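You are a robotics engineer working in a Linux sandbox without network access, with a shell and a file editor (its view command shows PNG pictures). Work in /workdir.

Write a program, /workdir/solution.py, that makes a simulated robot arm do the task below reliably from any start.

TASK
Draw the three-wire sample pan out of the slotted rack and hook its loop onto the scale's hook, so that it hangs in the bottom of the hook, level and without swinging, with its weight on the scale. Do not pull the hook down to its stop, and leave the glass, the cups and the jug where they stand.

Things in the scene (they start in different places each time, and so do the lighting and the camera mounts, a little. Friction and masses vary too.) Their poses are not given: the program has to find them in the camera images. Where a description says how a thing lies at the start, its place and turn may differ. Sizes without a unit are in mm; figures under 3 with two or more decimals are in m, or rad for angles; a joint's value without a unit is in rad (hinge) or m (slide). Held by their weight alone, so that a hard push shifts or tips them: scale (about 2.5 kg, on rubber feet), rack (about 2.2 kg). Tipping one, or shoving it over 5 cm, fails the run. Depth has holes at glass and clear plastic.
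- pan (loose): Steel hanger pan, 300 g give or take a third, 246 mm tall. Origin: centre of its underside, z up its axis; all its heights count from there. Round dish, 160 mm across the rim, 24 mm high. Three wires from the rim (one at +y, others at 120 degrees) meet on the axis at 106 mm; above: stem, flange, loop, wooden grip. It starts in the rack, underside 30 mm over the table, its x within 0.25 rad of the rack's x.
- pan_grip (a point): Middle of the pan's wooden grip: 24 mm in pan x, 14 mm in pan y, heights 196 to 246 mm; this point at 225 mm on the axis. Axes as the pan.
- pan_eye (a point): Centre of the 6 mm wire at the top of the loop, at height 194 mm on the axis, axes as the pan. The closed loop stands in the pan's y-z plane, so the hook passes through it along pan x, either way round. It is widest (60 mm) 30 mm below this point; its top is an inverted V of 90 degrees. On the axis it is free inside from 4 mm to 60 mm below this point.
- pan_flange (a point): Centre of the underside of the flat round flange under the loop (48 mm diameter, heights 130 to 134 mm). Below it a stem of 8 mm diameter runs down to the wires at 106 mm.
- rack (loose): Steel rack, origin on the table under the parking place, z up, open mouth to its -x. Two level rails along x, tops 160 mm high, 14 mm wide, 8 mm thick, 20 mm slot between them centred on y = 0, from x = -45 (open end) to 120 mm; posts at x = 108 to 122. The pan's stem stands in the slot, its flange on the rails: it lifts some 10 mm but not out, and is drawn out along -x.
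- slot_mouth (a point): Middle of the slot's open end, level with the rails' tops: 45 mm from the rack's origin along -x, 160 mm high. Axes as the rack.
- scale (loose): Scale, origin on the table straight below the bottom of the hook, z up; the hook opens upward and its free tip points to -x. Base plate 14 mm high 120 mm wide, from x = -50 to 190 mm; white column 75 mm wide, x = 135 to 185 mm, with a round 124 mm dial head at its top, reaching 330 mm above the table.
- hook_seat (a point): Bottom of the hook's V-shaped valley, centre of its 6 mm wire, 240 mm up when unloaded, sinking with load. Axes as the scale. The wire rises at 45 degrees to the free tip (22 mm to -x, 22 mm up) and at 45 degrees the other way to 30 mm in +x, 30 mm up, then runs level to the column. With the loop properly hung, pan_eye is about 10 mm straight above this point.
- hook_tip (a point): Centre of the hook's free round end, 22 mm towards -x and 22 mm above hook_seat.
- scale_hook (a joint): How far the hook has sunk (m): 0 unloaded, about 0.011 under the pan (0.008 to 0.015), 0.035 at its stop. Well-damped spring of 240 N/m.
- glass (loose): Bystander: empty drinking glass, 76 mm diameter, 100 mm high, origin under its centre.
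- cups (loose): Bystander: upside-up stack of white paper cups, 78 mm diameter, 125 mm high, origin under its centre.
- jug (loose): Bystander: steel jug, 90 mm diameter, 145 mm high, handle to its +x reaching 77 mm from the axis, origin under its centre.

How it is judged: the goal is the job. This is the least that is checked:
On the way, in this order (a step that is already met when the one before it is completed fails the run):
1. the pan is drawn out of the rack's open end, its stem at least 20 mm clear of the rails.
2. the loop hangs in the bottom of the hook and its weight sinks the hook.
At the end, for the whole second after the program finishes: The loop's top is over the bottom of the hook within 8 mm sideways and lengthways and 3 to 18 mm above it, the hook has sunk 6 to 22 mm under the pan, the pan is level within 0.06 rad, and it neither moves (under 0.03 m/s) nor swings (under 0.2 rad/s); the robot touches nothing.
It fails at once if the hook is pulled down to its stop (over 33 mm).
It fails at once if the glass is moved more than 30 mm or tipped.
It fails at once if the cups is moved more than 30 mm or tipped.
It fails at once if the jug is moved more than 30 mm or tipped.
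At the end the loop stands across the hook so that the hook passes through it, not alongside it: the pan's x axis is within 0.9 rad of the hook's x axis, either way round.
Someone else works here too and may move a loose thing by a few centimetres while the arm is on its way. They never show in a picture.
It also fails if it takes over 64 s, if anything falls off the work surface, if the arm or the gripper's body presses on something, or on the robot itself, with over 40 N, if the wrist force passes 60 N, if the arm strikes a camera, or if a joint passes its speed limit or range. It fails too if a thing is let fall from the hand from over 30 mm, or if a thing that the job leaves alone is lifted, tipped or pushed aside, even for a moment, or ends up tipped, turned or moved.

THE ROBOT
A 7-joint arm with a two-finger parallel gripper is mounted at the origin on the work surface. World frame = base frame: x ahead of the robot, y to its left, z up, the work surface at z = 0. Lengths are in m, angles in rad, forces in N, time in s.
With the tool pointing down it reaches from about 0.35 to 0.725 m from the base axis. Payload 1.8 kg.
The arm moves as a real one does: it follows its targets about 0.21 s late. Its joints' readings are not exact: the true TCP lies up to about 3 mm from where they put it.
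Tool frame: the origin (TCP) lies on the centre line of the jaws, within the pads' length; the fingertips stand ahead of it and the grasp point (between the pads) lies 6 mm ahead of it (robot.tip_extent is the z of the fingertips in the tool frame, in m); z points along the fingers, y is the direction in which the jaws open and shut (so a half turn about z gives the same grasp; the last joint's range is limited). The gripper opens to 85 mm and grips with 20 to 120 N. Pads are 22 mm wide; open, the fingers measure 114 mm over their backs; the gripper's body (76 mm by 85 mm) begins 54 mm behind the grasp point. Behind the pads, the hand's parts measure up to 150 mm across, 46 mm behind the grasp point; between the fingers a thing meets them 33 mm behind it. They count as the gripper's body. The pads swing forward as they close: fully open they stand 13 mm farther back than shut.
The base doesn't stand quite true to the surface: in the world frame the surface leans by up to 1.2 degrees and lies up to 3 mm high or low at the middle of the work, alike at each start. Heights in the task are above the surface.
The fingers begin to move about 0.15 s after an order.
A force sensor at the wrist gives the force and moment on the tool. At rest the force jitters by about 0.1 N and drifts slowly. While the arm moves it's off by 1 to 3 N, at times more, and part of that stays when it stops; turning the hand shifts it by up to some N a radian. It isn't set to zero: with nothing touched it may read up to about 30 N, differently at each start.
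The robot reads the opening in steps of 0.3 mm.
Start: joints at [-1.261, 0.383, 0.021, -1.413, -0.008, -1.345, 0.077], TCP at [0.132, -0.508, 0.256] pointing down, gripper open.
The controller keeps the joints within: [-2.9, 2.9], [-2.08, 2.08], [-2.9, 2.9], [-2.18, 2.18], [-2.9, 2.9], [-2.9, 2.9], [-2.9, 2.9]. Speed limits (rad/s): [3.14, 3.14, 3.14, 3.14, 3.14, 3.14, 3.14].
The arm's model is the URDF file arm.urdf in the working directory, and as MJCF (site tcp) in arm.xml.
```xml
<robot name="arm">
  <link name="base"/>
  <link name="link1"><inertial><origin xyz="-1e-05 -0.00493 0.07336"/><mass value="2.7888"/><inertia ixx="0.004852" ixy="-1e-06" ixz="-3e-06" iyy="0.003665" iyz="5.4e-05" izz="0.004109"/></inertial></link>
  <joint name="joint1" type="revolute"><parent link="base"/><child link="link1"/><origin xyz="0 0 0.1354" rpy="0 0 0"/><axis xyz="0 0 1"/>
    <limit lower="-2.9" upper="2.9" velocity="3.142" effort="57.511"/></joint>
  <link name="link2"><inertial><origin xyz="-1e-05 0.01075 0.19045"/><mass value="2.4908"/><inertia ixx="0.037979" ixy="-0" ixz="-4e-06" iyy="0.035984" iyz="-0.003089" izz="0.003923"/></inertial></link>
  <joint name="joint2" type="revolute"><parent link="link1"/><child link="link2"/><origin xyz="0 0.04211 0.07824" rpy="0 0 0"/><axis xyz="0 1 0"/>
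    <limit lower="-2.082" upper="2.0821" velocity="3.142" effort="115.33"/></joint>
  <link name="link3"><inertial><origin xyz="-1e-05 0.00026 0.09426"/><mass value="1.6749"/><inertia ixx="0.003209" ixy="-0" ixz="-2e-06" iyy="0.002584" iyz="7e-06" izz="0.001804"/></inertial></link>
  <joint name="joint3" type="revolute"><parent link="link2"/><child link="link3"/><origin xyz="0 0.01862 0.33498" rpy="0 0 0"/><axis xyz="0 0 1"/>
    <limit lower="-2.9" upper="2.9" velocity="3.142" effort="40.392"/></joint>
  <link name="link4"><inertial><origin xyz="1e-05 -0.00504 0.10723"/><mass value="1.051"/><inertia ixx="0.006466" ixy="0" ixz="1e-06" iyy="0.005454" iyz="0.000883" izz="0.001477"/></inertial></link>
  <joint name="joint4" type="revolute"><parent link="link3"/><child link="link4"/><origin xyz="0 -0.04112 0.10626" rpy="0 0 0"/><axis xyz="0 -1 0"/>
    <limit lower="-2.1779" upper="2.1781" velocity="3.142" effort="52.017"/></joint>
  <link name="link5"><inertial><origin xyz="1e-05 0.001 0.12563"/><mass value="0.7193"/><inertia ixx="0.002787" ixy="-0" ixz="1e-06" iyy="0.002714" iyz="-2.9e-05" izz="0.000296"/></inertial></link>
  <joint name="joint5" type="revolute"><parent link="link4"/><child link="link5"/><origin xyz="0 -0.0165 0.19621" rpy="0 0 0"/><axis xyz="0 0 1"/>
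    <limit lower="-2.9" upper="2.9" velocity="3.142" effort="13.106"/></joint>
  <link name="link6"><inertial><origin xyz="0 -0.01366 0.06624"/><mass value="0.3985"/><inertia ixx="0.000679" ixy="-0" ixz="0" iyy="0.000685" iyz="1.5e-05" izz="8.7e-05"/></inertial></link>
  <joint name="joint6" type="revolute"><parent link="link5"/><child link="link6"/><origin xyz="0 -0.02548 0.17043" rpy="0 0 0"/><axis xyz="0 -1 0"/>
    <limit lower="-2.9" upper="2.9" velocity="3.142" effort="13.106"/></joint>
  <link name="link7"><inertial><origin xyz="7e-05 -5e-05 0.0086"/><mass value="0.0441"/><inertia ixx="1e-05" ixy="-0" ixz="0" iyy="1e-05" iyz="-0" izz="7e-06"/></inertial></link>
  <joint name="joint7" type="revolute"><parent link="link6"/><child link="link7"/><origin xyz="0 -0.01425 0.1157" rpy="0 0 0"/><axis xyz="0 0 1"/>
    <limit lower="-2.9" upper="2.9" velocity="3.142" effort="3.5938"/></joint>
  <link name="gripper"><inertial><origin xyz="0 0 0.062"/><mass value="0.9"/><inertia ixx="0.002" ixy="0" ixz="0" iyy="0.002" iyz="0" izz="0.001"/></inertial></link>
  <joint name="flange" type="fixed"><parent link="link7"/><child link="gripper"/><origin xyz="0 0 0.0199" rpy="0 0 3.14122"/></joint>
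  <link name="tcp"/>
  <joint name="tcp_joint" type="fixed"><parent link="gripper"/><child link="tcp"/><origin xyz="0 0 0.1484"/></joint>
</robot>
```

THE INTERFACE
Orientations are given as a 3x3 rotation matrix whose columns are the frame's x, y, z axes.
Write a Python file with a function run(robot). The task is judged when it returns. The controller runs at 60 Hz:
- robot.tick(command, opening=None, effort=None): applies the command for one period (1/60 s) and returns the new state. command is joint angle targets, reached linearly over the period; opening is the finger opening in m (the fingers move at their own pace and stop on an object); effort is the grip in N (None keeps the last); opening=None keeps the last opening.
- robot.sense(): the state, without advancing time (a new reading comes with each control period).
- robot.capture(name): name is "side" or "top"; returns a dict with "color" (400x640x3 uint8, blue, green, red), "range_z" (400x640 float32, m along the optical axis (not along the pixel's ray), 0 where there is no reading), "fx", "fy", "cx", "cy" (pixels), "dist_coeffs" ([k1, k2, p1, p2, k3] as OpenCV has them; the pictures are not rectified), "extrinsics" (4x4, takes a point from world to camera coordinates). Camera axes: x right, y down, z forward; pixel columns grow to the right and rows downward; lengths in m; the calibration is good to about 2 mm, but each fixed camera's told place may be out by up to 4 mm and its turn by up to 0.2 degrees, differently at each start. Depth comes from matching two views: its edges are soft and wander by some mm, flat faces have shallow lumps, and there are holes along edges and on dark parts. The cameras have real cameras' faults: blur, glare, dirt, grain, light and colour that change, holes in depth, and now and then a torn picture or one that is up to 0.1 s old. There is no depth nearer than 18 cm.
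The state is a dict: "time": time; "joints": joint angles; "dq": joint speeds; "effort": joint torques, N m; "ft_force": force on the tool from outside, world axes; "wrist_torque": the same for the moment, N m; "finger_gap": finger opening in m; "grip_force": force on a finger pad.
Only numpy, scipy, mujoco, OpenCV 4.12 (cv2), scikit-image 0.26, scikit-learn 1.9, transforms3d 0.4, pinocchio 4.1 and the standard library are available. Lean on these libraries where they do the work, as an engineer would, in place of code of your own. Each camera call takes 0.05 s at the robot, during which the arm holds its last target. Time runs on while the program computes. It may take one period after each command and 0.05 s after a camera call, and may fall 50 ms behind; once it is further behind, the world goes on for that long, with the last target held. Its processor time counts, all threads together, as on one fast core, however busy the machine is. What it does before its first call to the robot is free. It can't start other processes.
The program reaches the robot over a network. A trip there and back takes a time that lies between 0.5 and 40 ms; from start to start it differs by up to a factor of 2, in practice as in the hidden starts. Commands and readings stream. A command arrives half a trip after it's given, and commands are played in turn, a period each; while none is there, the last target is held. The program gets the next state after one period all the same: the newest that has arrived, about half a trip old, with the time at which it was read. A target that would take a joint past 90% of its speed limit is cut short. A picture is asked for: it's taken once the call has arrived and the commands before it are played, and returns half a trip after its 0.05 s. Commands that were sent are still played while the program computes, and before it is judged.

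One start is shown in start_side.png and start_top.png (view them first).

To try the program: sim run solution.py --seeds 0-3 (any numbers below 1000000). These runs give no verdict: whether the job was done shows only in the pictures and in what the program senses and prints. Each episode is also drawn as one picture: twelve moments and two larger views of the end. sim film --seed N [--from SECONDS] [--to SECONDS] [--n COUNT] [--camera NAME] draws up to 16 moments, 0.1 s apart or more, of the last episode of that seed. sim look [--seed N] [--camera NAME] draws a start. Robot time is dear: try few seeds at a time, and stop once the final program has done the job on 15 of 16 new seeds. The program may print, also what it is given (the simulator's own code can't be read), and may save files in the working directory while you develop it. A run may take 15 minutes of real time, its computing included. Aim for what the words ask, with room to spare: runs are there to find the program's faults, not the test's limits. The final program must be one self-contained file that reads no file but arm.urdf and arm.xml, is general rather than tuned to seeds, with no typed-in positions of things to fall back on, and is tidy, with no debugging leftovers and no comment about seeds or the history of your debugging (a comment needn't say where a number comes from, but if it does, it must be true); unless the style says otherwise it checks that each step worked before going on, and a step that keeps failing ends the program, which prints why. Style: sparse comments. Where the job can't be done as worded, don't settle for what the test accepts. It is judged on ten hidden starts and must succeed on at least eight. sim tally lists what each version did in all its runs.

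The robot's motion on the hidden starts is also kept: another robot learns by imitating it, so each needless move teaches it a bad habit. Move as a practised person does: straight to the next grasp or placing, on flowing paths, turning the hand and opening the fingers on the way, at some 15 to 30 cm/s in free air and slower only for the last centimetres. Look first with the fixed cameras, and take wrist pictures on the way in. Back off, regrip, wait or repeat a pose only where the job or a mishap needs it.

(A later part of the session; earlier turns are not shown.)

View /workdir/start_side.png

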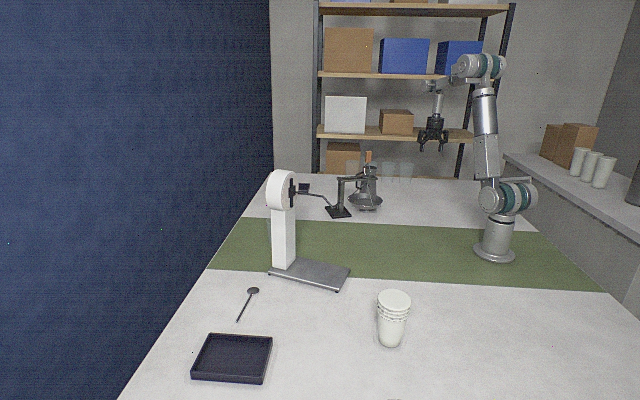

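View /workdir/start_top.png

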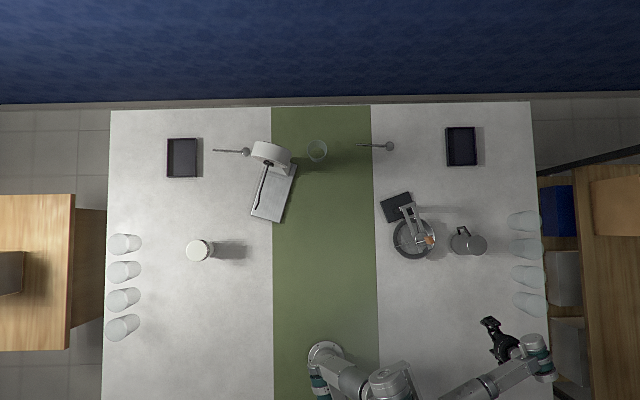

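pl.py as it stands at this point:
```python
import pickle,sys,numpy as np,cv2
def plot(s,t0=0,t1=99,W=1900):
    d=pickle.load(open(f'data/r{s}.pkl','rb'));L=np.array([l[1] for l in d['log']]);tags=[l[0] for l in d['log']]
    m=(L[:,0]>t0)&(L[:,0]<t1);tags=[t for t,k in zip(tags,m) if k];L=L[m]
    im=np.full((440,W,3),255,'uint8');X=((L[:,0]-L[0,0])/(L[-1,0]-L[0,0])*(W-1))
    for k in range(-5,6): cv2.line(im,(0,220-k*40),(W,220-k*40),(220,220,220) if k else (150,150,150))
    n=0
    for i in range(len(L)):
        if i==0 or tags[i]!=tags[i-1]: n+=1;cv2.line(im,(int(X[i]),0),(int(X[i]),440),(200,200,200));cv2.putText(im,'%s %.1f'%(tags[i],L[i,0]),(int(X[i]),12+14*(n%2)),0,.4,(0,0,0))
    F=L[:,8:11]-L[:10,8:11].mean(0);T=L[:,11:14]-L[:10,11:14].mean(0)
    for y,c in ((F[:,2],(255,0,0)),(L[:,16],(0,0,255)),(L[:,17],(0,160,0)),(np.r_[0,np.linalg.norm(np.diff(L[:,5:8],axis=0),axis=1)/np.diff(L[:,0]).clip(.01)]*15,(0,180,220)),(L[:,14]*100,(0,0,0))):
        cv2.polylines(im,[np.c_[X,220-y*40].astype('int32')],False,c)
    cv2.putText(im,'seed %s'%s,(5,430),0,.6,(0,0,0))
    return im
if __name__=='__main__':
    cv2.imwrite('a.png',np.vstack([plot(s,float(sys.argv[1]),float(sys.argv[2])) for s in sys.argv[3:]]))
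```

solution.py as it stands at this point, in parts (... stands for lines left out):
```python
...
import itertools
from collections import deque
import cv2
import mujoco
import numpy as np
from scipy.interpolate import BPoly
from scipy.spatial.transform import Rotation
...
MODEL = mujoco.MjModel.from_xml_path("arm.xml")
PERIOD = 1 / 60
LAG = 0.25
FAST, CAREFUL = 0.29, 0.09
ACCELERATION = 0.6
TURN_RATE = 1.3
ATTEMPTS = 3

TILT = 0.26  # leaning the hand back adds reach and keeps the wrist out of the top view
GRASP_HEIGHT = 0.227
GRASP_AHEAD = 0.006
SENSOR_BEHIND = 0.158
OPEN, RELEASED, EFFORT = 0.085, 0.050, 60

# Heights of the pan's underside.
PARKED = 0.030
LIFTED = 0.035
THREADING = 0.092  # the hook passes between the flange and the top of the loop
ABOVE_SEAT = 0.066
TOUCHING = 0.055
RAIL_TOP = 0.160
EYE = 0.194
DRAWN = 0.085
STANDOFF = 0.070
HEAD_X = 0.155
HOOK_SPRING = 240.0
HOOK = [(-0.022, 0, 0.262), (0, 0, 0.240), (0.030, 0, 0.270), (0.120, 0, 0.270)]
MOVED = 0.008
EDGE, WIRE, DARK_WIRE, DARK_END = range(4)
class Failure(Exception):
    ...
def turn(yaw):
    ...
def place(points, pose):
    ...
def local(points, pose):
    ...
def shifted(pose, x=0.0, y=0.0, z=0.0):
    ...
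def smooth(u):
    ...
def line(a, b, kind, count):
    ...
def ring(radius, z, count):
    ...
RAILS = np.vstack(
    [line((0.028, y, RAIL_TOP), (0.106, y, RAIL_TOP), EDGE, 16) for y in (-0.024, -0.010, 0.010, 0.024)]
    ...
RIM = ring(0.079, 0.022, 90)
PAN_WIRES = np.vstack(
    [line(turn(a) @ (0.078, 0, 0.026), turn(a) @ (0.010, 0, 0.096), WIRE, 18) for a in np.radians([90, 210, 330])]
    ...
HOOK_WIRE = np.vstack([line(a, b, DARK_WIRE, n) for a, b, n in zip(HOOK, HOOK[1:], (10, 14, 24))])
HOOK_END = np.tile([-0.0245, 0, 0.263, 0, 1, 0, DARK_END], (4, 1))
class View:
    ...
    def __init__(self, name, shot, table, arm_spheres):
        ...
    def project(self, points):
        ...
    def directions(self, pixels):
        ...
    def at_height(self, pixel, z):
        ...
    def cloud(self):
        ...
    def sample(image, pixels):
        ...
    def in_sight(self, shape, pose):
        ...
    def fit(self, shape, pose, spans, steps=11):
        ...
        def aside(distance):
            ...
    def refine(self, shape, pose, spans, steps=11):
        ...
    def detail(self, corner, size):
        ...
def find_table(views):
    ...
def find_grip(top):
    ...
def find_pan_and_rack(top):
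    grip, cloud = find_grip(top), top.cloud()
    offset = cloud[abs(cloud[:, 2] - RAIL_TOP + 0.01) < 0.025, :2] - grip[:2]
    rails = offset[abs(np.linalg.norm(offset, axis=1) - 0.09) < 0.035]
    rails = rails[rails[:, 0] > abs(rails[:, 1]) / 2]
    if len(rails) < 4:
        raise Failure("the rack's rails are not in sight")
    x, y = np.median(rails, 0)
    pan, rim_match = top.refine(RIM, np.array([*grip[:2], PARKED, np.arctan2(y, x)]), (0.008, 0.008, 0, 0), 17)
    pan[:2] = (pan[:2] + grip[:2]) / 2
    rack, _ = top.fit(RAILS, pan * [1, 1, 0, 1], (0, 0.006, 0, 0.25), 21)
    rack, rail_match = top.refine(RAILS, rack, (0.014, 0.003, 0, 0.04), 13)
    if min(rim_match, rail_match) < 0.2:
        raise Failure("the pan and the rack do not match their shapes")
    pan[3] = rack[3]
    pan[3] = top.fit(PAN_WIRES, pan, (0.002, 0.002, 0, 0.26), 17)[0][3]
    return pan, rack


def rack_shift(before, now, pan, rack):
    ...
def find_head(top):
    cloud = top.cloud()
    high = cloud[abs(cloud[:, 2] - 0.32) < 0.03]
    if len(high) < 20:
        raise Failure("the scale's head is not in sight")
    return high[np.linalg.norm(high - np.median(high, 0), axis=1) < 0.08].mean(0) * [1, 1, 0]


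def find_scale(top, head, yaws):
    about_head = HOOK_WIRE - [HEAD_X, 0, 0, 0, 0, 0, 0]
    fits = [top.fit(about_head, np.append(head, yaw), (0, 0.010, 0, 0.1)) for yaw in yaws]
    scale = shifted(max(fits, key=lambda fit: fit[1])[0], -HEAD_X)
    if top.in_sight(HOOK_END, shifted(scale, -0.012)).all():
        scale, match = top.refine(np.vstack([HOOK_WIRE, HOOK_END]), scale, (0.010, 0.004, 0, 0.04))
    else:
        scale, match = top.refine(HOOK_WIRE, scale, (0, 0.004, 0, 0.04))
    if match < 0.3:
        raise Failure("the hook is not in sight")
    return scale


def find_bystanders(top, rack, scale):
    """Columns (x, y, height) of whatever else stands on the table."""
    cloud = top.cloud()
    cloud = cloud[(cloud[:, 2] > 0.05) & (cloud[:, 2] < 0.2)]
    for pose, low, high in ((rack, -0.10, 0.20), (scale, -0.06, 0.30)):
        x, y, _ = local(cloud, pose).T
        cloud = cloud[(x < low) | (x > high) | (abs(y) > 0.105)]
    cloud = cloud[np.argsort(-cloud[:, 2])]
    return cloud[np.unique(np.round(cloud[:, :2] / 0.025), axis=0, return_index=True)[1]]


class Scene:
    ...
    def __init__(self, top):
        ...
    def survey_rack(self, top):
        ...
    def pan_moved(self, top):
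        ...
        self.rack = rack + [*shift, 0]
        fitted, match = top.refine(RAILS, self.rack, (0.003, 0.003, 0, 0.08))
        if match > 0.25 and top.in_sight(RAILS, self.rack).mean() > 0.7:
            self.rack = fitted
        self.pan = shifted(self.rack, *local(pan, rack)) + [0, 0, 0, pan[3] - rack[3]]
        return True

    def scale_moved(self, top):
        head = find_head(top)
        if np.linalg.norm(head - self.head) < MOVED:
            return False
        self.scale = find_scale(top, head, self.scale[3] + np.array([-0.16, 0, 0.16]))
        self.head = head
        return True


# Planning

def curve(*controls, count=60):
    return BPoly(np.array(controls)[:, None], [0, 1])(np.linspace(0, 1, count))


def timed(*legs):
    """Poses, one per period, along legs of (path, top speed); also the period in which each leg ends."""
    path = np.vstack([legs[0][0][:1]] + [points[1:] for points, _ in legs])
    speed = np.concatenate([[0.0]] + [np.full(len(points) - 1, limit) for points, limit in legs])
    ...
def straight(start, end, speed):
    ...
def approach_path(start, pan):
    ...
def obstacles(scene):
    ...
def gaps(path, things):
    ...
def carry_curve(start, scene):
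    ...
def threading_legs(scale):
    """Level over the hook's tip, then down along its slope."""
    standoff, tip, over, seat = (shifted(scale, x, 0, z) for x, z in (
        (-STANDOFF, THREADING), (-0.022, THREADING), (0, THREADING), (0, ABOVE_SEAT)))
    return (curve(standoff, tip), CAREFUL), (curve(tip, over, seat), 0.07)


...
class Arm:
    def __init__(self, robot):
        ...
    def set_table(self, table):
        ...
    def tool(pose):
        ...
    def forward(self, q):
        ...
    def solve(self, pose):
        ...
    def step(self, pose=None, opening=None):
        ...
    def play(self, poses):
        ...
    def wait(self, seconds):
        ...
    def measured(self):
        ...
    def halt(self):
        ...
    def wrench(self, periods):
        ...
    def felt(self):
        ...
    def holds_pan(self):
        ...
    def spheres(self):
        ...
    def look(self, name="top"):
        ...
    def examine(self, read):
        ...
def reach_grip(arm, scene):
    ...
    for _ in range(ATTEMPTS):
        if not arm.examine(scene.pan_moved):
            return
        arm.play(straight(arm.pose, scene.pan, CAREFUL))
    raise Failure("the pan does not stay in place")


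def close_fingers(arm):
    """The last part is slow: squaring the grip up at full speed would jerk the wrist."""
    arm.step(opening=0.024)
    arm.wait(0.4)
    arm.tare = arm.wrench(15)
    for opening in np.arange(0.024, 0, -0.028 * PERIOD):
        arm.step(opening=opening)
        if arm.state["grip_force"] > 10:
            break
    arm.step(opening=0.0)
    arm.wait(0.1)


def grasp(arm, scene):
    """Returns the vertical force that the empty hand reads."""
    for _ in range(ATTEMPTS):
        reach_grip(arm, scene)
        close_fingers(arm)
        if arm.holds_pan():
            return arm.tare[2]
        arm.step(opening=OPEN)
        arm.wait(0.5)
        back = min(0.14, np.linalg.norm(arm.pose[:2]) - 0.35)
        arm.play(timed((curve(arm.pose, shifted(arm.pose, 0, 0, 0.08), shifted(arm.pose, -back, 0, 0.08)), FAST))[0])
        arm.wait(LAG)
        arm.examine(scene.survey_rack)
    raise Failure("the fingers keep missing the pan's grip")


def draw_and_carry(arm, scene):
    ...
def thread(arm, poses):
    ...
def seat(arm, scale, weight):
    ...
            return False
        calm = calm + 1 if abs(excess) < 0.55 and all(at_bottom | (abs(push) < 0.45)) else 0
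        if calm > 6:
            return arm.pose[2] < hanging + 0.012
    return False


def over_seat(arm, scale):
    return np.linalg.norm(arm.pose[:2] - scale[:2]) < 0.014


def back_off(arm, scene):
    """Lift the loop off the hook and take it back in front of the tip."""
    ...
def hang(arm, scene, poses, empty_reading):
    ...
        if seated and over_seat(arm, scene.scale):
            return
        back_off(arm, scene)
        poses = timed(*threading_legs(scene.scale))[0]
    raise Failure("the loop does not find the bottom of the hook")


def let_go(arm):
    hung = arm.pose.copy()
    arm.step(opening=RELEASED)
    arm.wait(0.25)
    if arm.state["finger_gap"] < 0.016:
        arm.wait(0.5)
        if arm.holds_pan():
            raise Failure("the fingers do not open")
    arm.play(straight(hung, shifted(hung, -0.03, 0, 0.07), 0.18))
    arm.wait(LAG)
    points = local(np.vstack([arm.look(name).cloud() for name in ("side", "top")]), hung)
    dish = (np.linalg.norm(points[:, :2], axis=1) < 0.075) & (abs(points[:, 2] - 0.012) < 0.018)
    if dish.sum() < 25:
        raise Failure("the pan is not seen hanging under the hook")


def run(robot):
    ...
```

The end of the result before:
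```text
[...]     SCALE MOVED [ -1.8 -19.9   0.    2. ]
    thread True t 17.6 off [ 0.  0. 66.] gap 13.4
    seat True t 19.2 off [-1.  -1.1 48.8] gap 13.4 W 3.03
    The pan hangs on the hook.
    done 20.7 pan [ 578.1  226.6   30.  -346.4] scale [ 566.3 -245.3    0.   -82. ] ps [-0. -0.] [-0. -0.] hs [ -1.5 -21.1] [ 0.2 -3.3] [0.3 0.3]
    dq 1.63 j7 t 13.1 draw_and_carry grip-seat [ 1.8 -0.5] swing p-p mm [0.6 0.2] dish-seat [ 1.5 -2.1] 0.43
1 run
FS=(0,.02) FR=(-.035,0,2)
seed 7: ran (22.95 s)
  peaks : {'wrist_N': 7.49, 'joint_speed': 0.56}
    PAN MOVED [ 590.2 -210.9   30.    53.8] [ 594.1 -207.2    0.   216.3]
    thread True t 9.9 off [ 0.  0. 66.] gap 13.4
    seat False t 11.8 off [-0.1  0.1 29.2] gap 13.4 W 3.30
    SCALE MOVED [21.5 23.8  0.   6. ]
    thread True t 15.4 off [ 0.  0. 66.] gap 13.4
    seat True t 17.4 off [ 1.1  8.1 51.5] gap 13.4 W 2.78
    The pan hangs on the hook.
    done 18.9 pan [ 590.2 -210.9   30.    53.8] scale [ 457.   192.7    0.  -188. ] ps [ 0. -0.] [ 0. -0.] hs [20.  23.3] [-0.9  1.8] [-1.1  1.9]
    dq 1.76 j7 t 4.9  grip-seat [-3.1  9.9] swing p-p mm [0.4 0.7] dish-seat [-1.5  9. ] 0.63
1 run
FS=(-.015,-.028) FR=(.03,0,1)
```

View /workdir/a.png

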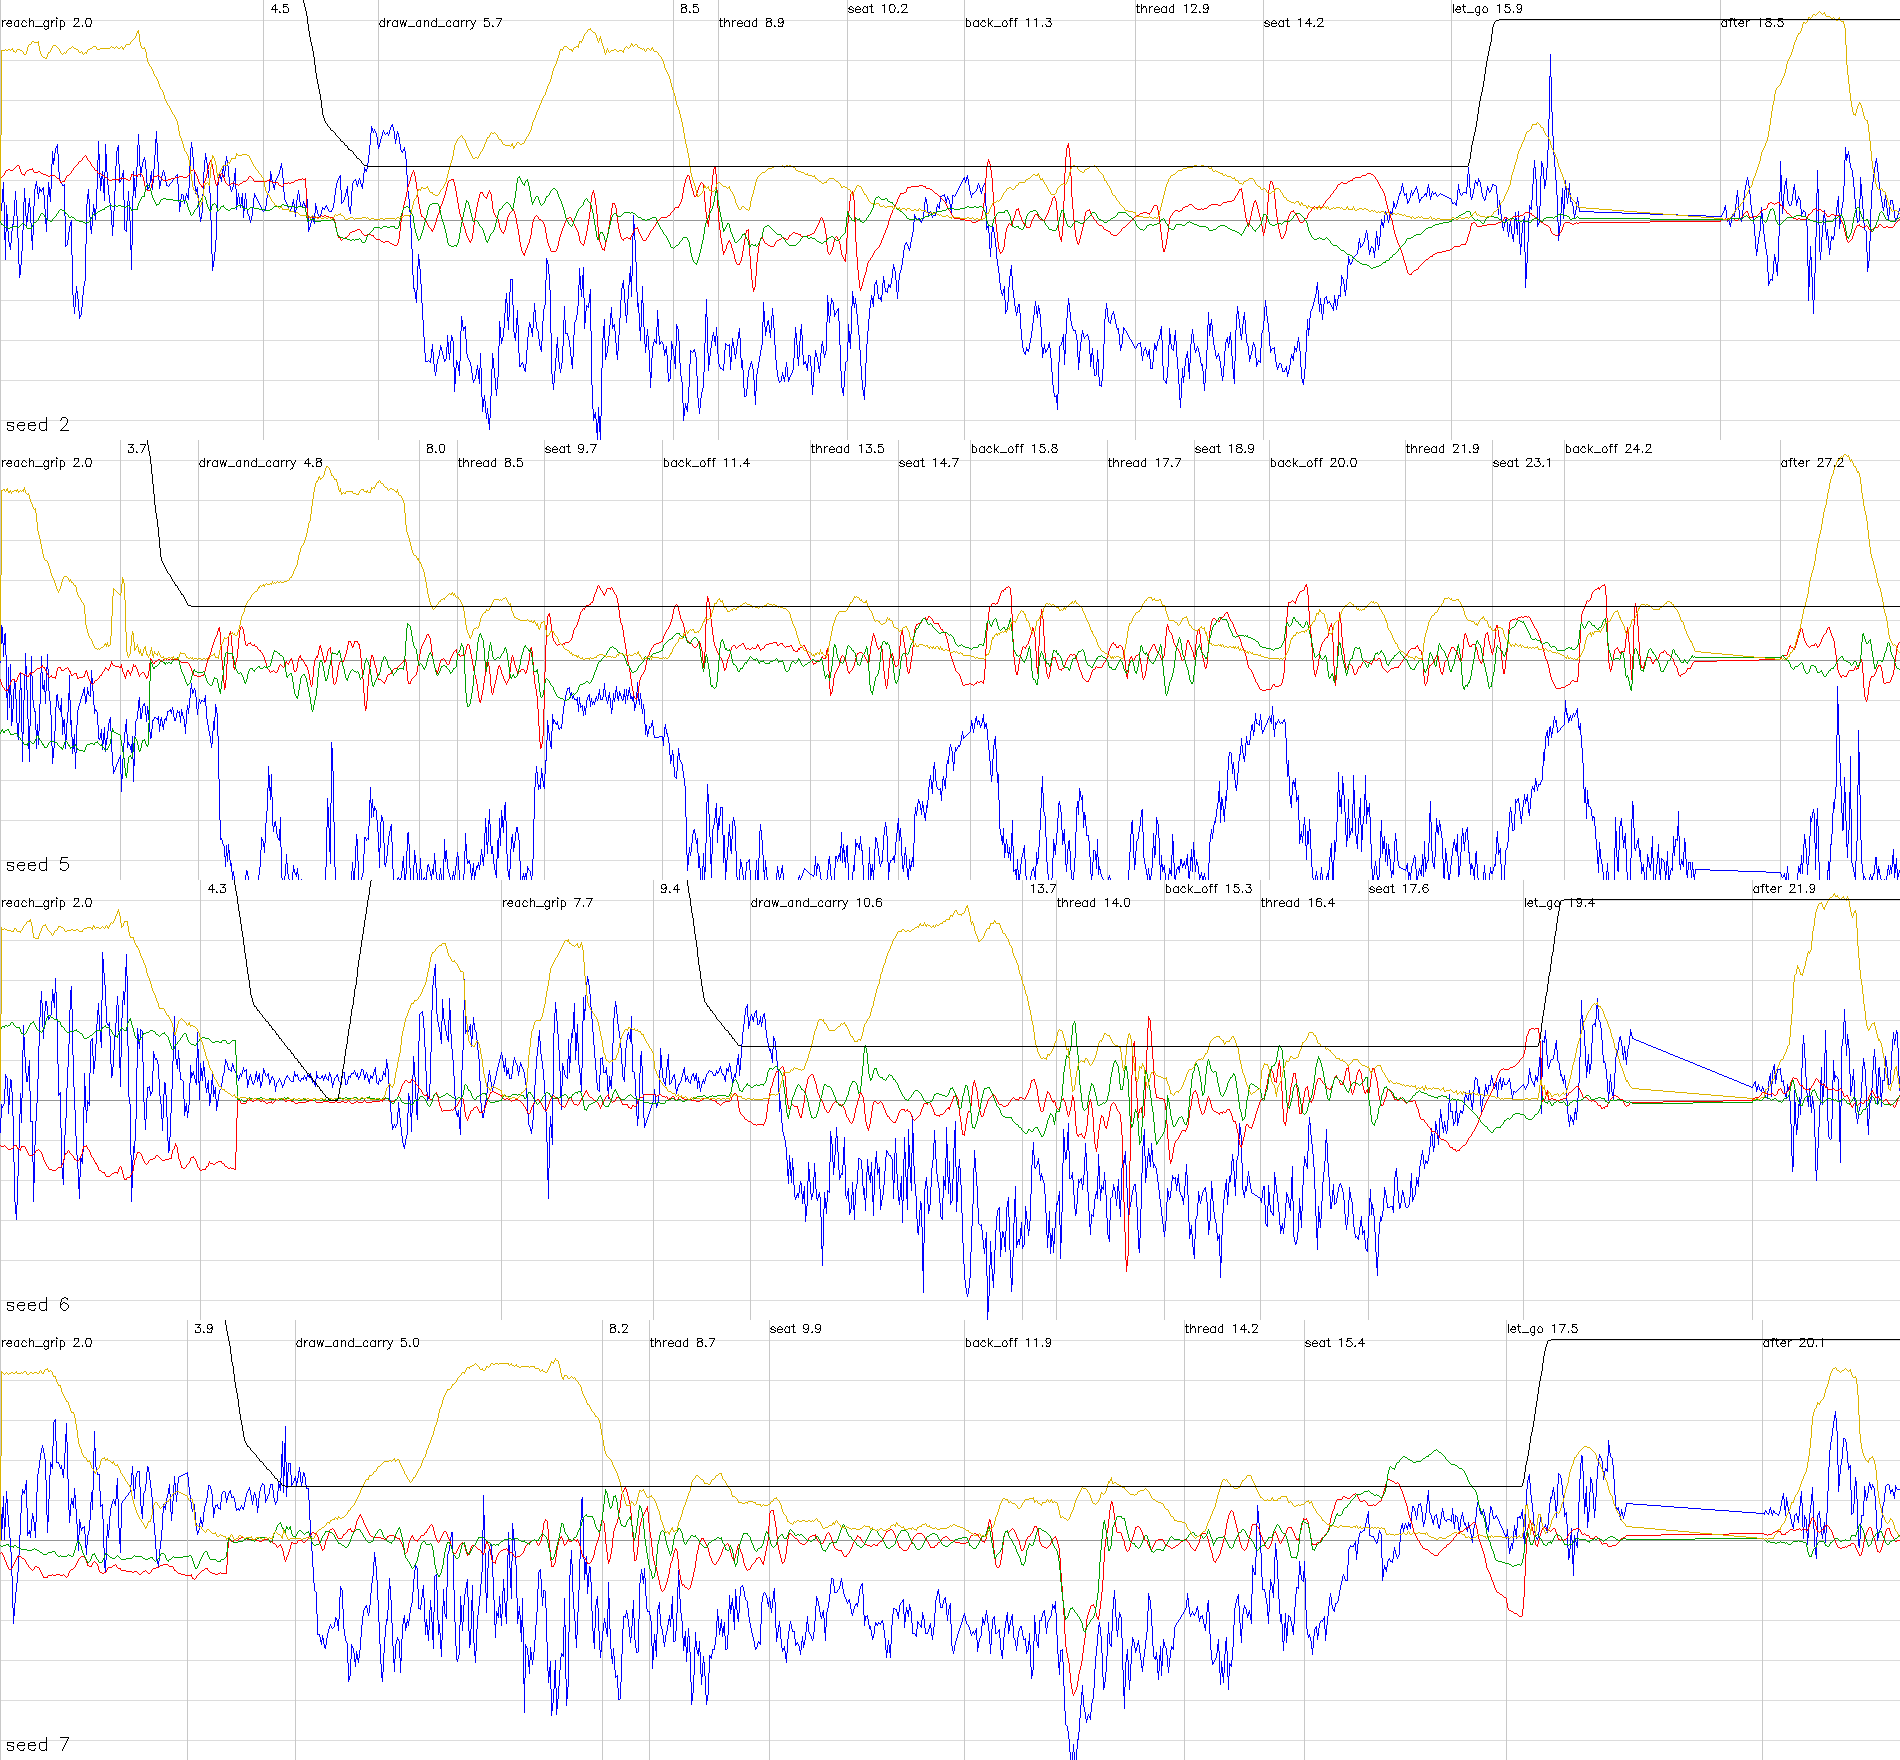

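```bash
cd /workdir; python - <<'E'
import pickle,numpy as np
np.set_printoptions(precision=4,suppress=True,linewidth=200)
d=pickle.load(open(f'data/r7.pkl','rb'));L=np.array([l[1] for l in d['log']]);i=abs(L[:,25]).argmax()
print(L[i-12:i+6][:,[0,11,12,13,14,15,23,24,25]])
E
```

```text
[[ 4.7083 -0.0774  0.1438 -0.0695  0.0194  0.      0.0007 -0.0007 -0.0001]
 [ 4.725  -0.0675  0.1376 -0.0724  0.0187  0.     -0.0088 -0.0005 -0.0008]
 [ 4.7417 -0.0726  0.1321 -0.0662  0.0184  0.     -0.0107  0.0009  0.0017]
 [ 4.7583 -0.0952  0.1472 -0.0783  0.0177  0.     -0.0095 -0.0006  0.0005]
 [ 4.775  -0.0934  0.1423 -0.0821  0.0174  0.     -0.0038  0.0012 -0.0014]
 [ 4.7917 -0.096   0.1471 -0.0745  0.017   0.     -0.0012  0.0002  0.0011]
 [ 4.8083 -0.0737  0.1342 -0.0724  0.0164  0.0837  0.0122 -0.0026 -0.0064]
 [ 4.825  -0.0135  0.1777 -0.0518  0.016   0.2419  0.0645 -0.0044  0.0009]
 [ 4.8417 -0.0389  0.1681 -0.0612  0.0154  0.1048  0.0108 -0.0085  0.0004]
 [ 4.8583 -0.0012  0.186  -0.0538  0.015   0.2311  0.0032  0.0052 -0.0109]
 [ 4.875   0.0148  0.1495  0.0033  0.0147  3.7466  0.0052 -0.003  -0.0225]
 [ 4.8917 -0.0178  0.1381 -0.0551  0.0144  6.2199 -0.0013  0.0002 -0.0593]
 [ 4.9083 -0.0843  0.2283 -0.0768  0.0137 13.928  -0.0735 -0.017   1.7622]
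 [ 4.925   0.0196  0.2176 -0.2098  0.0137 31.0112  0.033  -0.008  -0.1731]
 [ 4.9417 -0.0793  0.2312 -0.0712  0.0134 45.7264  0.0548 -0.0021 -0.1622]
 [ 4.9583  0.0021  0.1963 -0.026   0.0134 58.6291 -0.0195  0.0012 -0.0522]
 [ 4.975  -0.0255  0.1261 -0.073   0.0134 58.6741  0.0002  0.0061 -0.0011]
 [ 4.9917 -0.04    0.1338 -0.0651  0.0134 58.6612 -0.0229 -0.0004  0.0379]]
```

```bash
cd /workdir; cat > gt.py <<'E'

def run(robot):
    global EFFORT
    arm=Arm(robot);arm.set_table(find_table([arm.look("side"), arm.look("top")]));sc=arm.examine(Scene)
    reach_grip(arm,sc);st=arm.step;R=[]
    def step(*a,**k): st(*a,**k);R.append((abs(arm.state['dq']).max(),arm.state['finger_gap'],arm.state['grip_force']))
    arm.step=step
    for e,d in ((60,0),(60,.07),(60,-.15),(60,.2),(25,-.07),(25,.15),(25,-.2),(25,.1)):
        EFFORT=e;arm.play(curve(arm.pose,arm.pose+[0,0,0,d],count=20));arm.wait(.4);R.clear();close_fingers(arm);arm.wait(.2);r=np.array(R)
        print(e,d,'dq %.2f gap %.1f first %.1f'%(r[:,0].max(),r[-1,1]*1e3,r[(r[:,2]>.05).argmax(),1]*1e3))
        for o in np.linspace(.012,.02,20): arm.step(opening=o)
        arm.step(opening=.05);arm.wait(.4)
E
cat solution.py gt.py > g1.py; sim run g1.py --seeds 7-8 | grep -v drawn
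```

```text
seed 7: ran (26.93 s)
  peaks (forces smoothed over 0.04 s; joint_speed as a share of its limit): {'wrist_N': 1.32, 'joint_speed': 0.88}
  printed:
    60 0 dq 1.87 gap 13.4 first 15.0
    60 0.07 dq 1.69 gap 13.4 first 16.0
    60 -0.15 dq 0.55 gap 13.4 first 18.4
    60 0.2 dq 0.65 gap 13.4 first 20.0
    25 -0.07 dq 1.68 gap 13.7 first 16.4
    25 0.15 dq 0.49 gap 13.7 first 18.4
    25 -0.2 dq 0.43 gap 13.7 first 20.0
    25 0.1 dq 0.50 gap 13.7 first 17.4
seed 8: ran (27.74 s)
  peaks (forces smoothed over 0.04 s; joint_speed as a share of its limit): {'wrist_N': 1.24, 'joint_speed': 0.75}
  printed:
    60 0 dq 0.60 gap 13.4 first 17.0
    60 0.07 dq 0.62 gap 13.4 first 15.4
    60 -0.15 dq 0.61 gap 13.4 first 18.4
    60 0.2 dq 0.59 gap 13.4 first 20.0
    25 -0.07 dq 2.02 gap 13.7 first 16.0
    25 0.15 dq 0.60 gap 13.7 first 18.7
    25 -0.2 dq 0.58 gap 13.7 first 19.7
    25 0.1 dq 0.38 gap 13.7 first 17.0
2 run
```

```bash
cd /workdir; cat > gt.py <<'E'

def run(robot):
    global EFFORT
    arm=Arm(robot);arm.set_table(find_table([arm.look("side"), arm.look("top")]));sc=arm.examine(Scene)
    reach_grip(arm,sc);st=arm.step;R=[]
    def step(*a,**k): st(*a,**k);R.append((arm.state['dq'][6],arm.state['finger_gap'],arm.state['grip_force'],arm.state['joints'][6]))
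    arm.step=step;EFFORT=25;arm.step(opening=.024);arm.wait(.6)
    np.set_printoptions(precision=1,suppress=True,linewidth=200)
    for v in (.008,.015,.028,.06):
      for d in (.07,-.07,.04,-.04,.02):
        arm.play(curve(arm.pose,arm.pose+[0,0,0,d],count=10));arm.wait(.3);R.clear()
        for o in np.arange(.019,.010,-v*PERIOD): arm.step(opening=o)
        arm.wait(.3);r=np.array(R);i=abs(r[:,0]).argmax()
        print(v,d,'dq %.2f jump %.1f'%(r[i,0],abs(np.diff(r[:,3])).max()*1e3),'gap',r[i-2:i+2,1]*1e3,'F',r[i-2:i+3,2],'q7',(r[i-2:i+4,3]-r[0,3])*1e3)
        for o in np.linspace(.012,.019,12): arm.step(opening=o)
        arm.wait(.1)
E
cat solution.py gt.py > g1.py; sim run g1.py --seeds 7-8 | grep -v drawn
```

```text
seed 7: ran (37.7 s)
  peaks (forces smoothed over 0.04 s; joint_speed as a share of its limit): {'wrist_N': 3.37, 'joint_speed': 0.55}
  printed:
    0.008 0.07 dq 0.33 jump 5.6 gap [14.7 14.4 14.4 14. ] F [0.2 1.2 0.9 0.7 2.1] q7 [-10.2  -8.3  -2.7   2.1   2.2   2.1]
    0.008 -0.07 dq 0.47 jump 4.7 gap [14.4 14.  14.  14. ] F [0.5 0.4 1.9 4.  8.4] q7 [-1.3 -1.3  0.7  5.4  9.3  9.1]
    0.008 0.04 dq 0.05 jump 0.8 gap [15.  15.  14.7 14.7] F [0.  0.1 0.4 1.6 1.8] q7 [-6.2 -6.1 -6.  -5.8 -5.9 -5.8]
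    0.008 -0.04 dq 0.44 jump 4.7 gap [14.4 14.  14.  14. ] F [ 2.   1.9  3.6  8.5 12.7] q7 [-0.6 -0.1  4.6  9.   9.1  8.7]
    0.008 0.02 dq -0.03 jump 0.4 gap [] F [] q7 []
    0.015 0.07 dq 0.35 jump 2.4 gap [16.  15.7 15.4 15.4] F [0.  0.2 1.3 2.7 2.8] q7 [-9.4 -9.4 -8.1 -8.1 -8.1 -8.1]
    0.015 -0.07 dq 1.13 jump 10.6 gap [14.4 14.4 14.  13.7] F [ 2.6  1.6  3.4 11.9 19.9] q7 [-2.2 -2.3  1.4 12.  11.  10.5]
    0.015 0.04 dq 0.13 jump 2.5 gap [13.7 13.7 13.7 13.7] F [11.8 19.9 24.7 24.7 24.6] q7 [-8.1 -7.8 -5.8 -5.9 -5.9 -5.9]
    0.015 -0.04 dq 0.52 jump 8.2 gap [14.4 14.  13.7 13.7] F [ 2.2  4.2 11.8 20.1 24.8] q7 [-5.7 -4.5  3.7  8.8  8.3  6.4]
    0.015 0.02 dq -0.14 jump 2.5 gap [14.4 14.  14.  13.7] F [ 2.2  5.9 11.4 19.7 24.7] q7 [-0.8 -1.3 -1.8 -2.9 -2.1 -1.7]
    0.028 0.07 dq -0.68 jump 12.6 gap [14.7 14.4 14.  13.7] F [ 6.   5.1  7.3 25.  24.4] q7 [ -7.7  -7.9  -8.9 -21.5 -20.2 -16.6]
    0.028 -0.07 dq 0.76 jump 13.8 gap [14.7 14.4 14.  13.7] F [ 4.   5.4  7.1 25.1 25.3] q7 [-1.8 -1.5  0.1 13.9 12.7 10.7]
    0.028 0.04 dq -0.46 jump 7.8 gap [14.4 14.  13.7 13.7] F [ 7.3 10.4 25.  24.6 24.9] q7 [ -3.6  -3.6 -11.4 -16.9 -16.2 -12.8]
    0.028 -0.04 dq 0.63 jump 10.3 gap [14.4 14.  13.7 13.7] F [ 4.5  9.  25.1 25.3 25.2] q7 [-2.8 -6.   4.4  7.9  6.   4.8]
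    0.028 0.02 dq -0.23 jump 4.7 gap [14.4 14.  13.7 13.7] F [ 2.  11.  24.9 24.7 24.9] q7 [-2.8 -3.1 -7.8 -9.6 -8.8 -6.7]
    0.06 0.07 dq 0.53 jump 15.3 gap [14.  13.7 13.7 13.7] F [17.3 25.9 25.6 25.5 25.8] q7 [ -6.8 -22.  -19.1 -14.2 -10.3  -7.4]
    0.06 -0.07 dq -1.72 jump 15.1 gap [16.7 15.7 15.  14. ] F [ 0.   0.2  7.3 17.1 26.2] q7 [ 8.7  8.9  2.4 -3.9 11.2 11.3]
    0.06 0.04 dq -1.05 jump 10.4 gap [14.7 14.  13.7 13.7] F [ 0.2 17.7 25.9 25.4 25.7] q7 [ -4.5  -3.9 -14.3 -17.6 -11.4  -5.3]
    0.06 -0.04 dq -1.27 jump 12.8 gap [15.7 14.7 14.  13.7] F [ 0.   0.3 12.1 24.7 24.7] q7 [ 5.1  5.2 -7.7  4.8  6.9  6.4]
    0.06 0.02 dq 1.54 jump 6.0 gap [15.7 14.7 14.  13.7] F [ 0.   0.2  9.8 25.1 24.8] q7 [-1.9 -1.3  4.7 -0.5 -2.9 -2. ]
seed 8: ran (38.53 s)
  peaks (forces smoothed over 0.04 s; joint_speed as a share of its limit): {'wrist_N': 1.74, 'joint_speed': 0.75}
  printed:
    0.008 0.07 dq 0.16 jump 1.4 gap [14.7 14.4 14.4 14.4] F [0.1 0.2 1.1 1.7 2.2] q7 [-9.9 -9.8 -9.3 -7.9 -7.9 -8. ]
    0.008 -0.07 dq 0.40 jump 3.1 gap [14.4 14.  14.  14. ] F [ 1.5  1.7  3.7  8.7 12.9] q7 [ 4.3  4.3  7.4 10.3 10.2 10.2]
    0.008 0.04 dq -0.05 jump 0.8 gap [] F [] q7 []
    0.008 -0.04 dq -0.20 jump 3.6 gap [15.  14.7 14.7 14.7] F [0.1 0.3 1.  1.2 1.4] q7 [6.  6.  4.4 1.8 0.9 1. ]
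    0.008 0.02 dq -0.27 jump 0.7 gap [14.4 14.  14.  14. ] F [ 1.6  1.3  3.7  8.7 13. ] q7 [-3.4 -3.4 -4.  -4.5 -3.8 -3.4]
    0.015 0.07 dq 0.17 jump 2.4 gap [16.  15.7 15.4 15.4] F [0.2 0.2 0.7 2.1 2. ] q7 [-9.4 -9.4 -9.1 -8.2 -8.2 -8.2]
    0.015 -0.07 dq 1.01 jump 11.1 gap [14.4 14.4 14.  13.7] F [ 2.   1.1  2.9 12.3 20.4] q7 [-2.3 -2.3  0.6 11.7 11.3 10.5]
    0.015 0.04 dq -0.26 jump 5.8 gap [14.4 14.  13.7 13.7] F [ 2.6  1.8 12.3 20.4 24.7] q7 [ -4.7  -4.9 -10.7 -11.6  -9.1  -7. ]
    0.015 -0.04 dq 0.37 jump 7.8 gap [14.4 14.  13.7 13.7] F [ 2.2  3.3 12.2 20.4 25.1] q7 [-5.2 -6.   1.8  6.   5.5  5.3]
    0.015 0.02 dq -0.34 jump 1.7 gap [14.4 14.  13.7 13.7] F [ 0.6  4.9 11.9 20.3 24.9] q7 [-2.9 -2.6 -4.3 -5.1 -5.  -5. ]
    0.028 0.07 dq -1.66 jump 10.7 gap [14.7 14.4 14.  13.7] F [ 5.5  4.3  8.  25.  24.9] q7 [ -7.9  -8.  -11.  -21.7 -17.5 -11.6]
    0.028 -0.07 dq -0.67 jump 13.9 gap [15.7 15.4 14.7 14.4] F [0.  2.1 3.5 6.2 7.7] q7 [ 9.6  8.5 -2.4 -1.9 -0.6 13.3]
    0.028 0.04 dq -0.42 jump 6.9 gap [14.4 14.  13.7 13.7] F [ 6.4 11.4 25.  24.6 24.8] q7 [ -3.1  -3.4 -10.2 -13.3 -12.3  -9.4]
    0.028 -0.04 dq -0.86 jump 8.8 gap [15.  14.7 14.4 14. ] F [ 0.2  0.2  4.4  9.8 25. ] q7 [ 5.3  5.3  0.8 -5.1  3.7  5.9]
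    0.028 0.02 dq -0.11 jump 3.7 gap [14.7 14.4 14.  13.7] F [ 0.2  0.2 10.2 25.  25. ] q7 [-3.  -2.9 -2.5 -6.2 -6.1 -4.6]
    0.06 0.07 dq -2.36 jump 8.5 gap [15.  14.  13.7 13.7] F [ 7.  20.1 26.9 27.3 27. ] q7 [ -6.2  -7.2 -15.7 -20.4 -14.  -10.1]
    0.06 -0.07 dq 1.63 jump 10.5 gap [14.7 14.  13.7 13.7] F [ 3.9 18.4 26.4 26.4 26.3] q7 [ 7.9 -2.7  6.4 11.7  9.1  7.6]
    0.06 0.04 dq -0.61 jump 10.0 gap [15.7 14.7 14.  13.7] F [ 0.   0.2 13.2 25.9 25.3] q7 [ -5.2  -5.3  -0.9 -10.9 -13.1 -11.1]
    0.06 -0.04 dq -1.35 jump 5.1 gap [15.7 14.7 14.  13.7] F [ 0.   0.2 11.6 24.4 24.7] q7 [5.1 5.2 0.1 0.7 1.6 3.1]
    0.06 0.02 dq 0.83 jump 3.2 gap [15.7 14.7 14.  13.7] F [ 0.2  0.2  7.6 24.7 24.7] q7 [-2.7 -2.6 -0.8 -4.  -4.2 -2.8]
2 run
```

```bash
cd /workdir; python - <<'E'
t=open('solution.py').read()
def rep(a,b):
    global t
    assert t.count(a)==1,a
    t=t.replace(a,b)
def span(a,b,new):
    global t
    t=t[:t.index(a)]+new+t[t.index(b):]
span("def close_fingers(","def grasp(",'''def close_fingers(arm):
    """The last millimetres are slow: squaring the grip up quickly would jerk the wrist."""
    opening = 0.024
    arm.step(opening=opening)
    arm.wait(0.35)
    arm.tare = arm.wrench(12)
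    while opening > 0.009 and arm.state["grip_force"] < EFFORT / 2:
        opening -= max(0.008, 6 * (opening - 0.015)) * PERIOD
        arm.step(opening=opening)
    arm.step(opening=0.0)


''')
rep("0.085, 0.050, 60","0.085, 0.050, 50")
span("def find_scale(","def find_bystanders(",'''def find_scale(top, head, yaws, with_tip=True):
    about_head = HOOK_WIRE - [HEAD_X, 0, 0, 0, 0, 0, 0]
    fits = [top.fit(about_head, np.append(head, yaw), (0, 0.010, 0, 0.1)) for yaw in yaws]
    scale = shifted(max(fits, key=lambda fit: fit[1])[0], -HEAD_X)
    if with_tip and top.in_sight(HOOK_END, shifted(scale, -0.012)).all():
        scale, match = top.refine(np.vstack([HOOK_WIRE, HOOK_END]), scale, (0.008, 0.004, 0, 0.04))
    else:
        scale, match = top.refine(HOOK_WIRE, scale, (0, 0.004, 0, 0.04))
    if match < 0.3:
        raise Failure("the hook is not in sight")
    return scale


''')
span("    def scale_moved(","# Planning",'''    def scale_moved(self, top):
        moved = np.linalg.norm(find_head(top) - self.head) > MOVED
        if moved:
            self.survey_scale(top, with_tip=False)
        return moved

    def survey_scale(self, top, with_tip=True):
        head = find_head(top)
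        centre = place([HEAD_X, 0, 0], self.scale) + head - self.head
        self.scale = find_scale(top, centre, self.scale[3] + np.array([-0.16, 0, 0.16]), with_tip)
        self.head = head


''')
rep('''    """Level over the hook's tip, then down along its slope."""''','''    """Level over the hook's tip, then down; erring towards the shank keeps the grip off the tip."""''')
rep("(0, THREADING), (0, ABOVE_SEAT)))","(0.002, THREADING), (0.002, ABOVE_SEAT)))")
span("def over_seat(","def let_go(",'''def back_off(arm, scale):
    """Take the loop back in front of the hook's tip, lifting it first if it is on the hook."""
    x, y, z = local(arm.pose, scale)
    if x > -0.025 and abs(y) < 0.024 and z > 0.036:
        via = (x, 0, THREADING), (min(x, -0.05), 0, THREADING)
    else:
        via = (min(x, -0.045), y, z), (min(x, -0.06), y, THREADING)
    first, second = (np.append(place(point, scale), arm.pose[3]) for point in via)
    standoff = shifted(scale, -STANDOFF, 0, THREADING)
    arm.play(timed((curve(arm.pose, first), 0.07), (curve(first, second, standoff), CAREFUL))[0])
    arm.wait(LAG)


def line_up(arm, scene):
    """Find the hook afresh; returns the way onto it."""
    arm.examine(scene.survey_scale)
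    arm.play(straight(arm.pose, shifted(scene.scale, -STANDOFF, 0, THREADING), 0.15))
    arm.wait(LAG)
    return timed(*threading_legs(scene.scale))[0]


def hang(arm, scene, poses, empty_reading):
    if arm.examine(scene.scale_moved):
        poses = line_up(arm, scene)
    for _ in range(ATTEMPTS):
        seated = thread(arm, poses) and seat(arm, scene.scale, np.clip(empty_reading - arm.tare[2], 2.0, 3.9))
        arm.examine(scene.scale_moved)
        if not arm.holds_pan():
            raise Failure("the pan slipped out of the fingers")
        if seated and np.linalg.norm(arm.pose[:2] - scene.scale[:2]) < 0.014:
            return
        back_off(arm, scene.scale)
        poses = line_up(arm, scene)
    raise Failure("the loop does not find the bottom of the hook")


''')
rep("pan[3] = top.fit(PAN_WIRES, pan, (0.002, 0.002, 0, 0.26), 17)[0][3]","pan[3] = top.refine(PAN_WIRES, pan, (0.002, 0.002, 0, 0.26), 17)[0][3]")
open('solution.py','w').write(t)
E
cat > fk.sh <<'E'
rm -f o?.txt; i=0; while read s fs fr; do (echo "FS=$fs;FR=$fr"; cat solution.py dev.py fake.py) > f$i.py; (sim run f$i.py --seeds $s > o$i.txt; echo "FS=$fs FR=$fr" >> o$i.txt) ; i=$((i+1)); done
cat o?.txt | grep -vE "key|printed|drawn|1 run" | sed "s|(forces.*limit)||"; python - <<'P'
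import re,os,glob
t=''.join(open(f).read() for f in glob.glob('o?.txt'))
for s,k in re.findall(r'seed (\d+):.*?key (\S+)',t,re.S): os.rename(f'data/d{k}.pkl',f'data/r{s}.pkl')
P
E
bash fk.sh <<'E'
5 (.035,0) None
7 (-.015,-.028) None
4 (-.012,0) None
13 (.01,.012) None
3 None None
E
```

```text
seed 5: ran (21.95 s)
  peaks : {'wrist_N': 4.23, 'joint_speed': 0.26}
    thread True t 9.4 off [ 2. -0. 66.] gap 13.4
    seat False t 10.7 off [ 3.1 -1.4 74.8] gap 13.4 W 2.71
    SCALE MOVED [-35.3  -0.3   0.   36. ]
    thread True t 14.5 off [ 2.  0. 66.] gap 13.4
    seat True t 16.0 off [ 2.   0.6 46. ] gap 13.4 W 3.28
    The pan hangs on the hook.
    done 17.5 pan [ 594.8 -286.8   30.  -358.1] scale [ 625.7  186.9    0.  -154. ] ps [-0. -0.] [-0. -0.] hs [-34.    7.9] [0.4 1. ]
    dq 0.74 j7 t 6.2 draw_and_carry grip-seat [4.2 4.8] swing p-p mm [0.3 0.9] dish-seat [ 1.5 -1.5] 0.60
FS=(.035,0) FR=None
seed 7: ran (21.78 s)
  peaks : {'wrist_N': 3.82, 'joint_speed': 0.48}
    thread True t 9.5 off [ 2.  0. 66.] gap 13.4
    seat False t 11.4 off [ 2.1  0.  29.6] gap 13.4 W 3.14
    SCALE MOVED [20.4 23.7  0.   8. ]
    thread True t 15.0 off [ 2. -0. 66.] gap 13.4
    seat True t 16.2 off [ 3.6 -0.  50. ] gap 13.4 W 2.83
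    The pan hangs on the hook.
    done 17.7 pan [ 590.2 -210.9   30.    66.8] scale [ 455.   193.5    0.  -192. ] ps [ 0. -0.] [ 0. -0.] hs [20.9 26.1] [0.7 1.9]
    dq 1.49 j7 t 7.4 draw_and_carry grip-seat [0.2 0.5] swing p-p mm [0.2 0. ] dish-seat [ 0.9 -0.6] 0.63
FS=(-.015,-.028) FR=None
seed 4: ran (21.68 s)
  peaks : {'wrist_N': 3.82, 'joint_speed': 0.4}
    thread True t 10.5 off [ 2.  0. 66.] gap 13.4
    seat False t 11.2 off [ 2.5  0.2 57.7] gap 13.4 W 2.79
    SCALE MOVED [10.8 -0.3  0.  -6. ]
    thread True t 14.6 off [ 2.  0. 66.] gap 13.4
    seat True t 15.8 off [ 2.3 -0.  49.8] gap 13.4 W 2.75
    The pan hangs on the hook.
    done 17.2 pan [ 532.2  235.5   30.  -270.6] scale [ 604.1 -307.6    0.  -298. ] ps [0. 0.] [0. 0.] hs [ 9.8 -3.6] [0.7 0.8]
    dq 1.15 j1 t 2.1 reach_grip grip-seat [ 2.3 -0.9] swing p-p mm [0.6 0.4] dish-seat [ 2.1 -0.9] 0.54
FS=(-.012,0) FR=None
seed 13: ran (23.21 s)
  peaks : {'wrist_N': 4.64, 'joint_speed': 0.23}; upsets: ['scale was moved 32 mm at 10.5 s']
    thread True t 9.0 off [ 2.  0. 66.] gap 13.4
    seat False t 11.8 off [ -9.2 -11.8  27.4] gap 13.4 W 3.67
    SCALE MOVED [-28.2 -37.7   0.    4. ]
    thread True t 15.8 off [ 2.  0. 66.] gap 13.4
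    seat True t 17.6 off [ 4.4 -2.  46.8] gap 13.4 W 3.59
    The pan hangs on the hook.
    done 19.0 pan [ 630.4 -160.9   30.  -560.1] scale [ 548.8  143.2    0.  -174. ] ps [0. 0.] [0. 0.] hs [-28.1 -37.3] [-0.4 -1. ]
    dq 0.71 j1 t 1.6 reach_grip grip-seat [3.4 4. ] swing p-p mm [0.9 1.5] dish-seat [ 3.  -1.5] 0.56
FS=(.01,.012) FR=None
seed 3: ran (21.28 s)
  peaks : {'wrist_N': 3.76, 'joint_speed': 0.24}; upsets: ['scale was moved 25 mm at 9.1 s']
    thread True t 9.2 off [ 2.  0. 66.] gap 13.4
    seat False t 10.5 off [-1.7  9.8 69.2] gap 13.4 W 2.91
    SCALE MOVED [-24.    0.4   0.   30. ]
    thread True t 14.3 off [ 2.  0. 66.] gap 13.4
    seat True t 15.3 off [ 2.8  0.1 50.3] gap 13.4 W 3.10
    The pan hangs on the hook.
    done 16.8 pan [ 583.3 -292.6   30.  -281.1] scale [572.8 341.2   0.   50. ] ps [-0.  0.] [-0.  0.] hs [-0.4 -0.8] [-24.2   5. ] [0.6 1.7]
    dq 0.75 j7 t 6.4 draw_and_carry grip-seat [ 0.9 -0.5] swing p-p mm [0.1 0. ] dish-seat [ 1.5 -0. ] 0.58
FS=None FR=None
```

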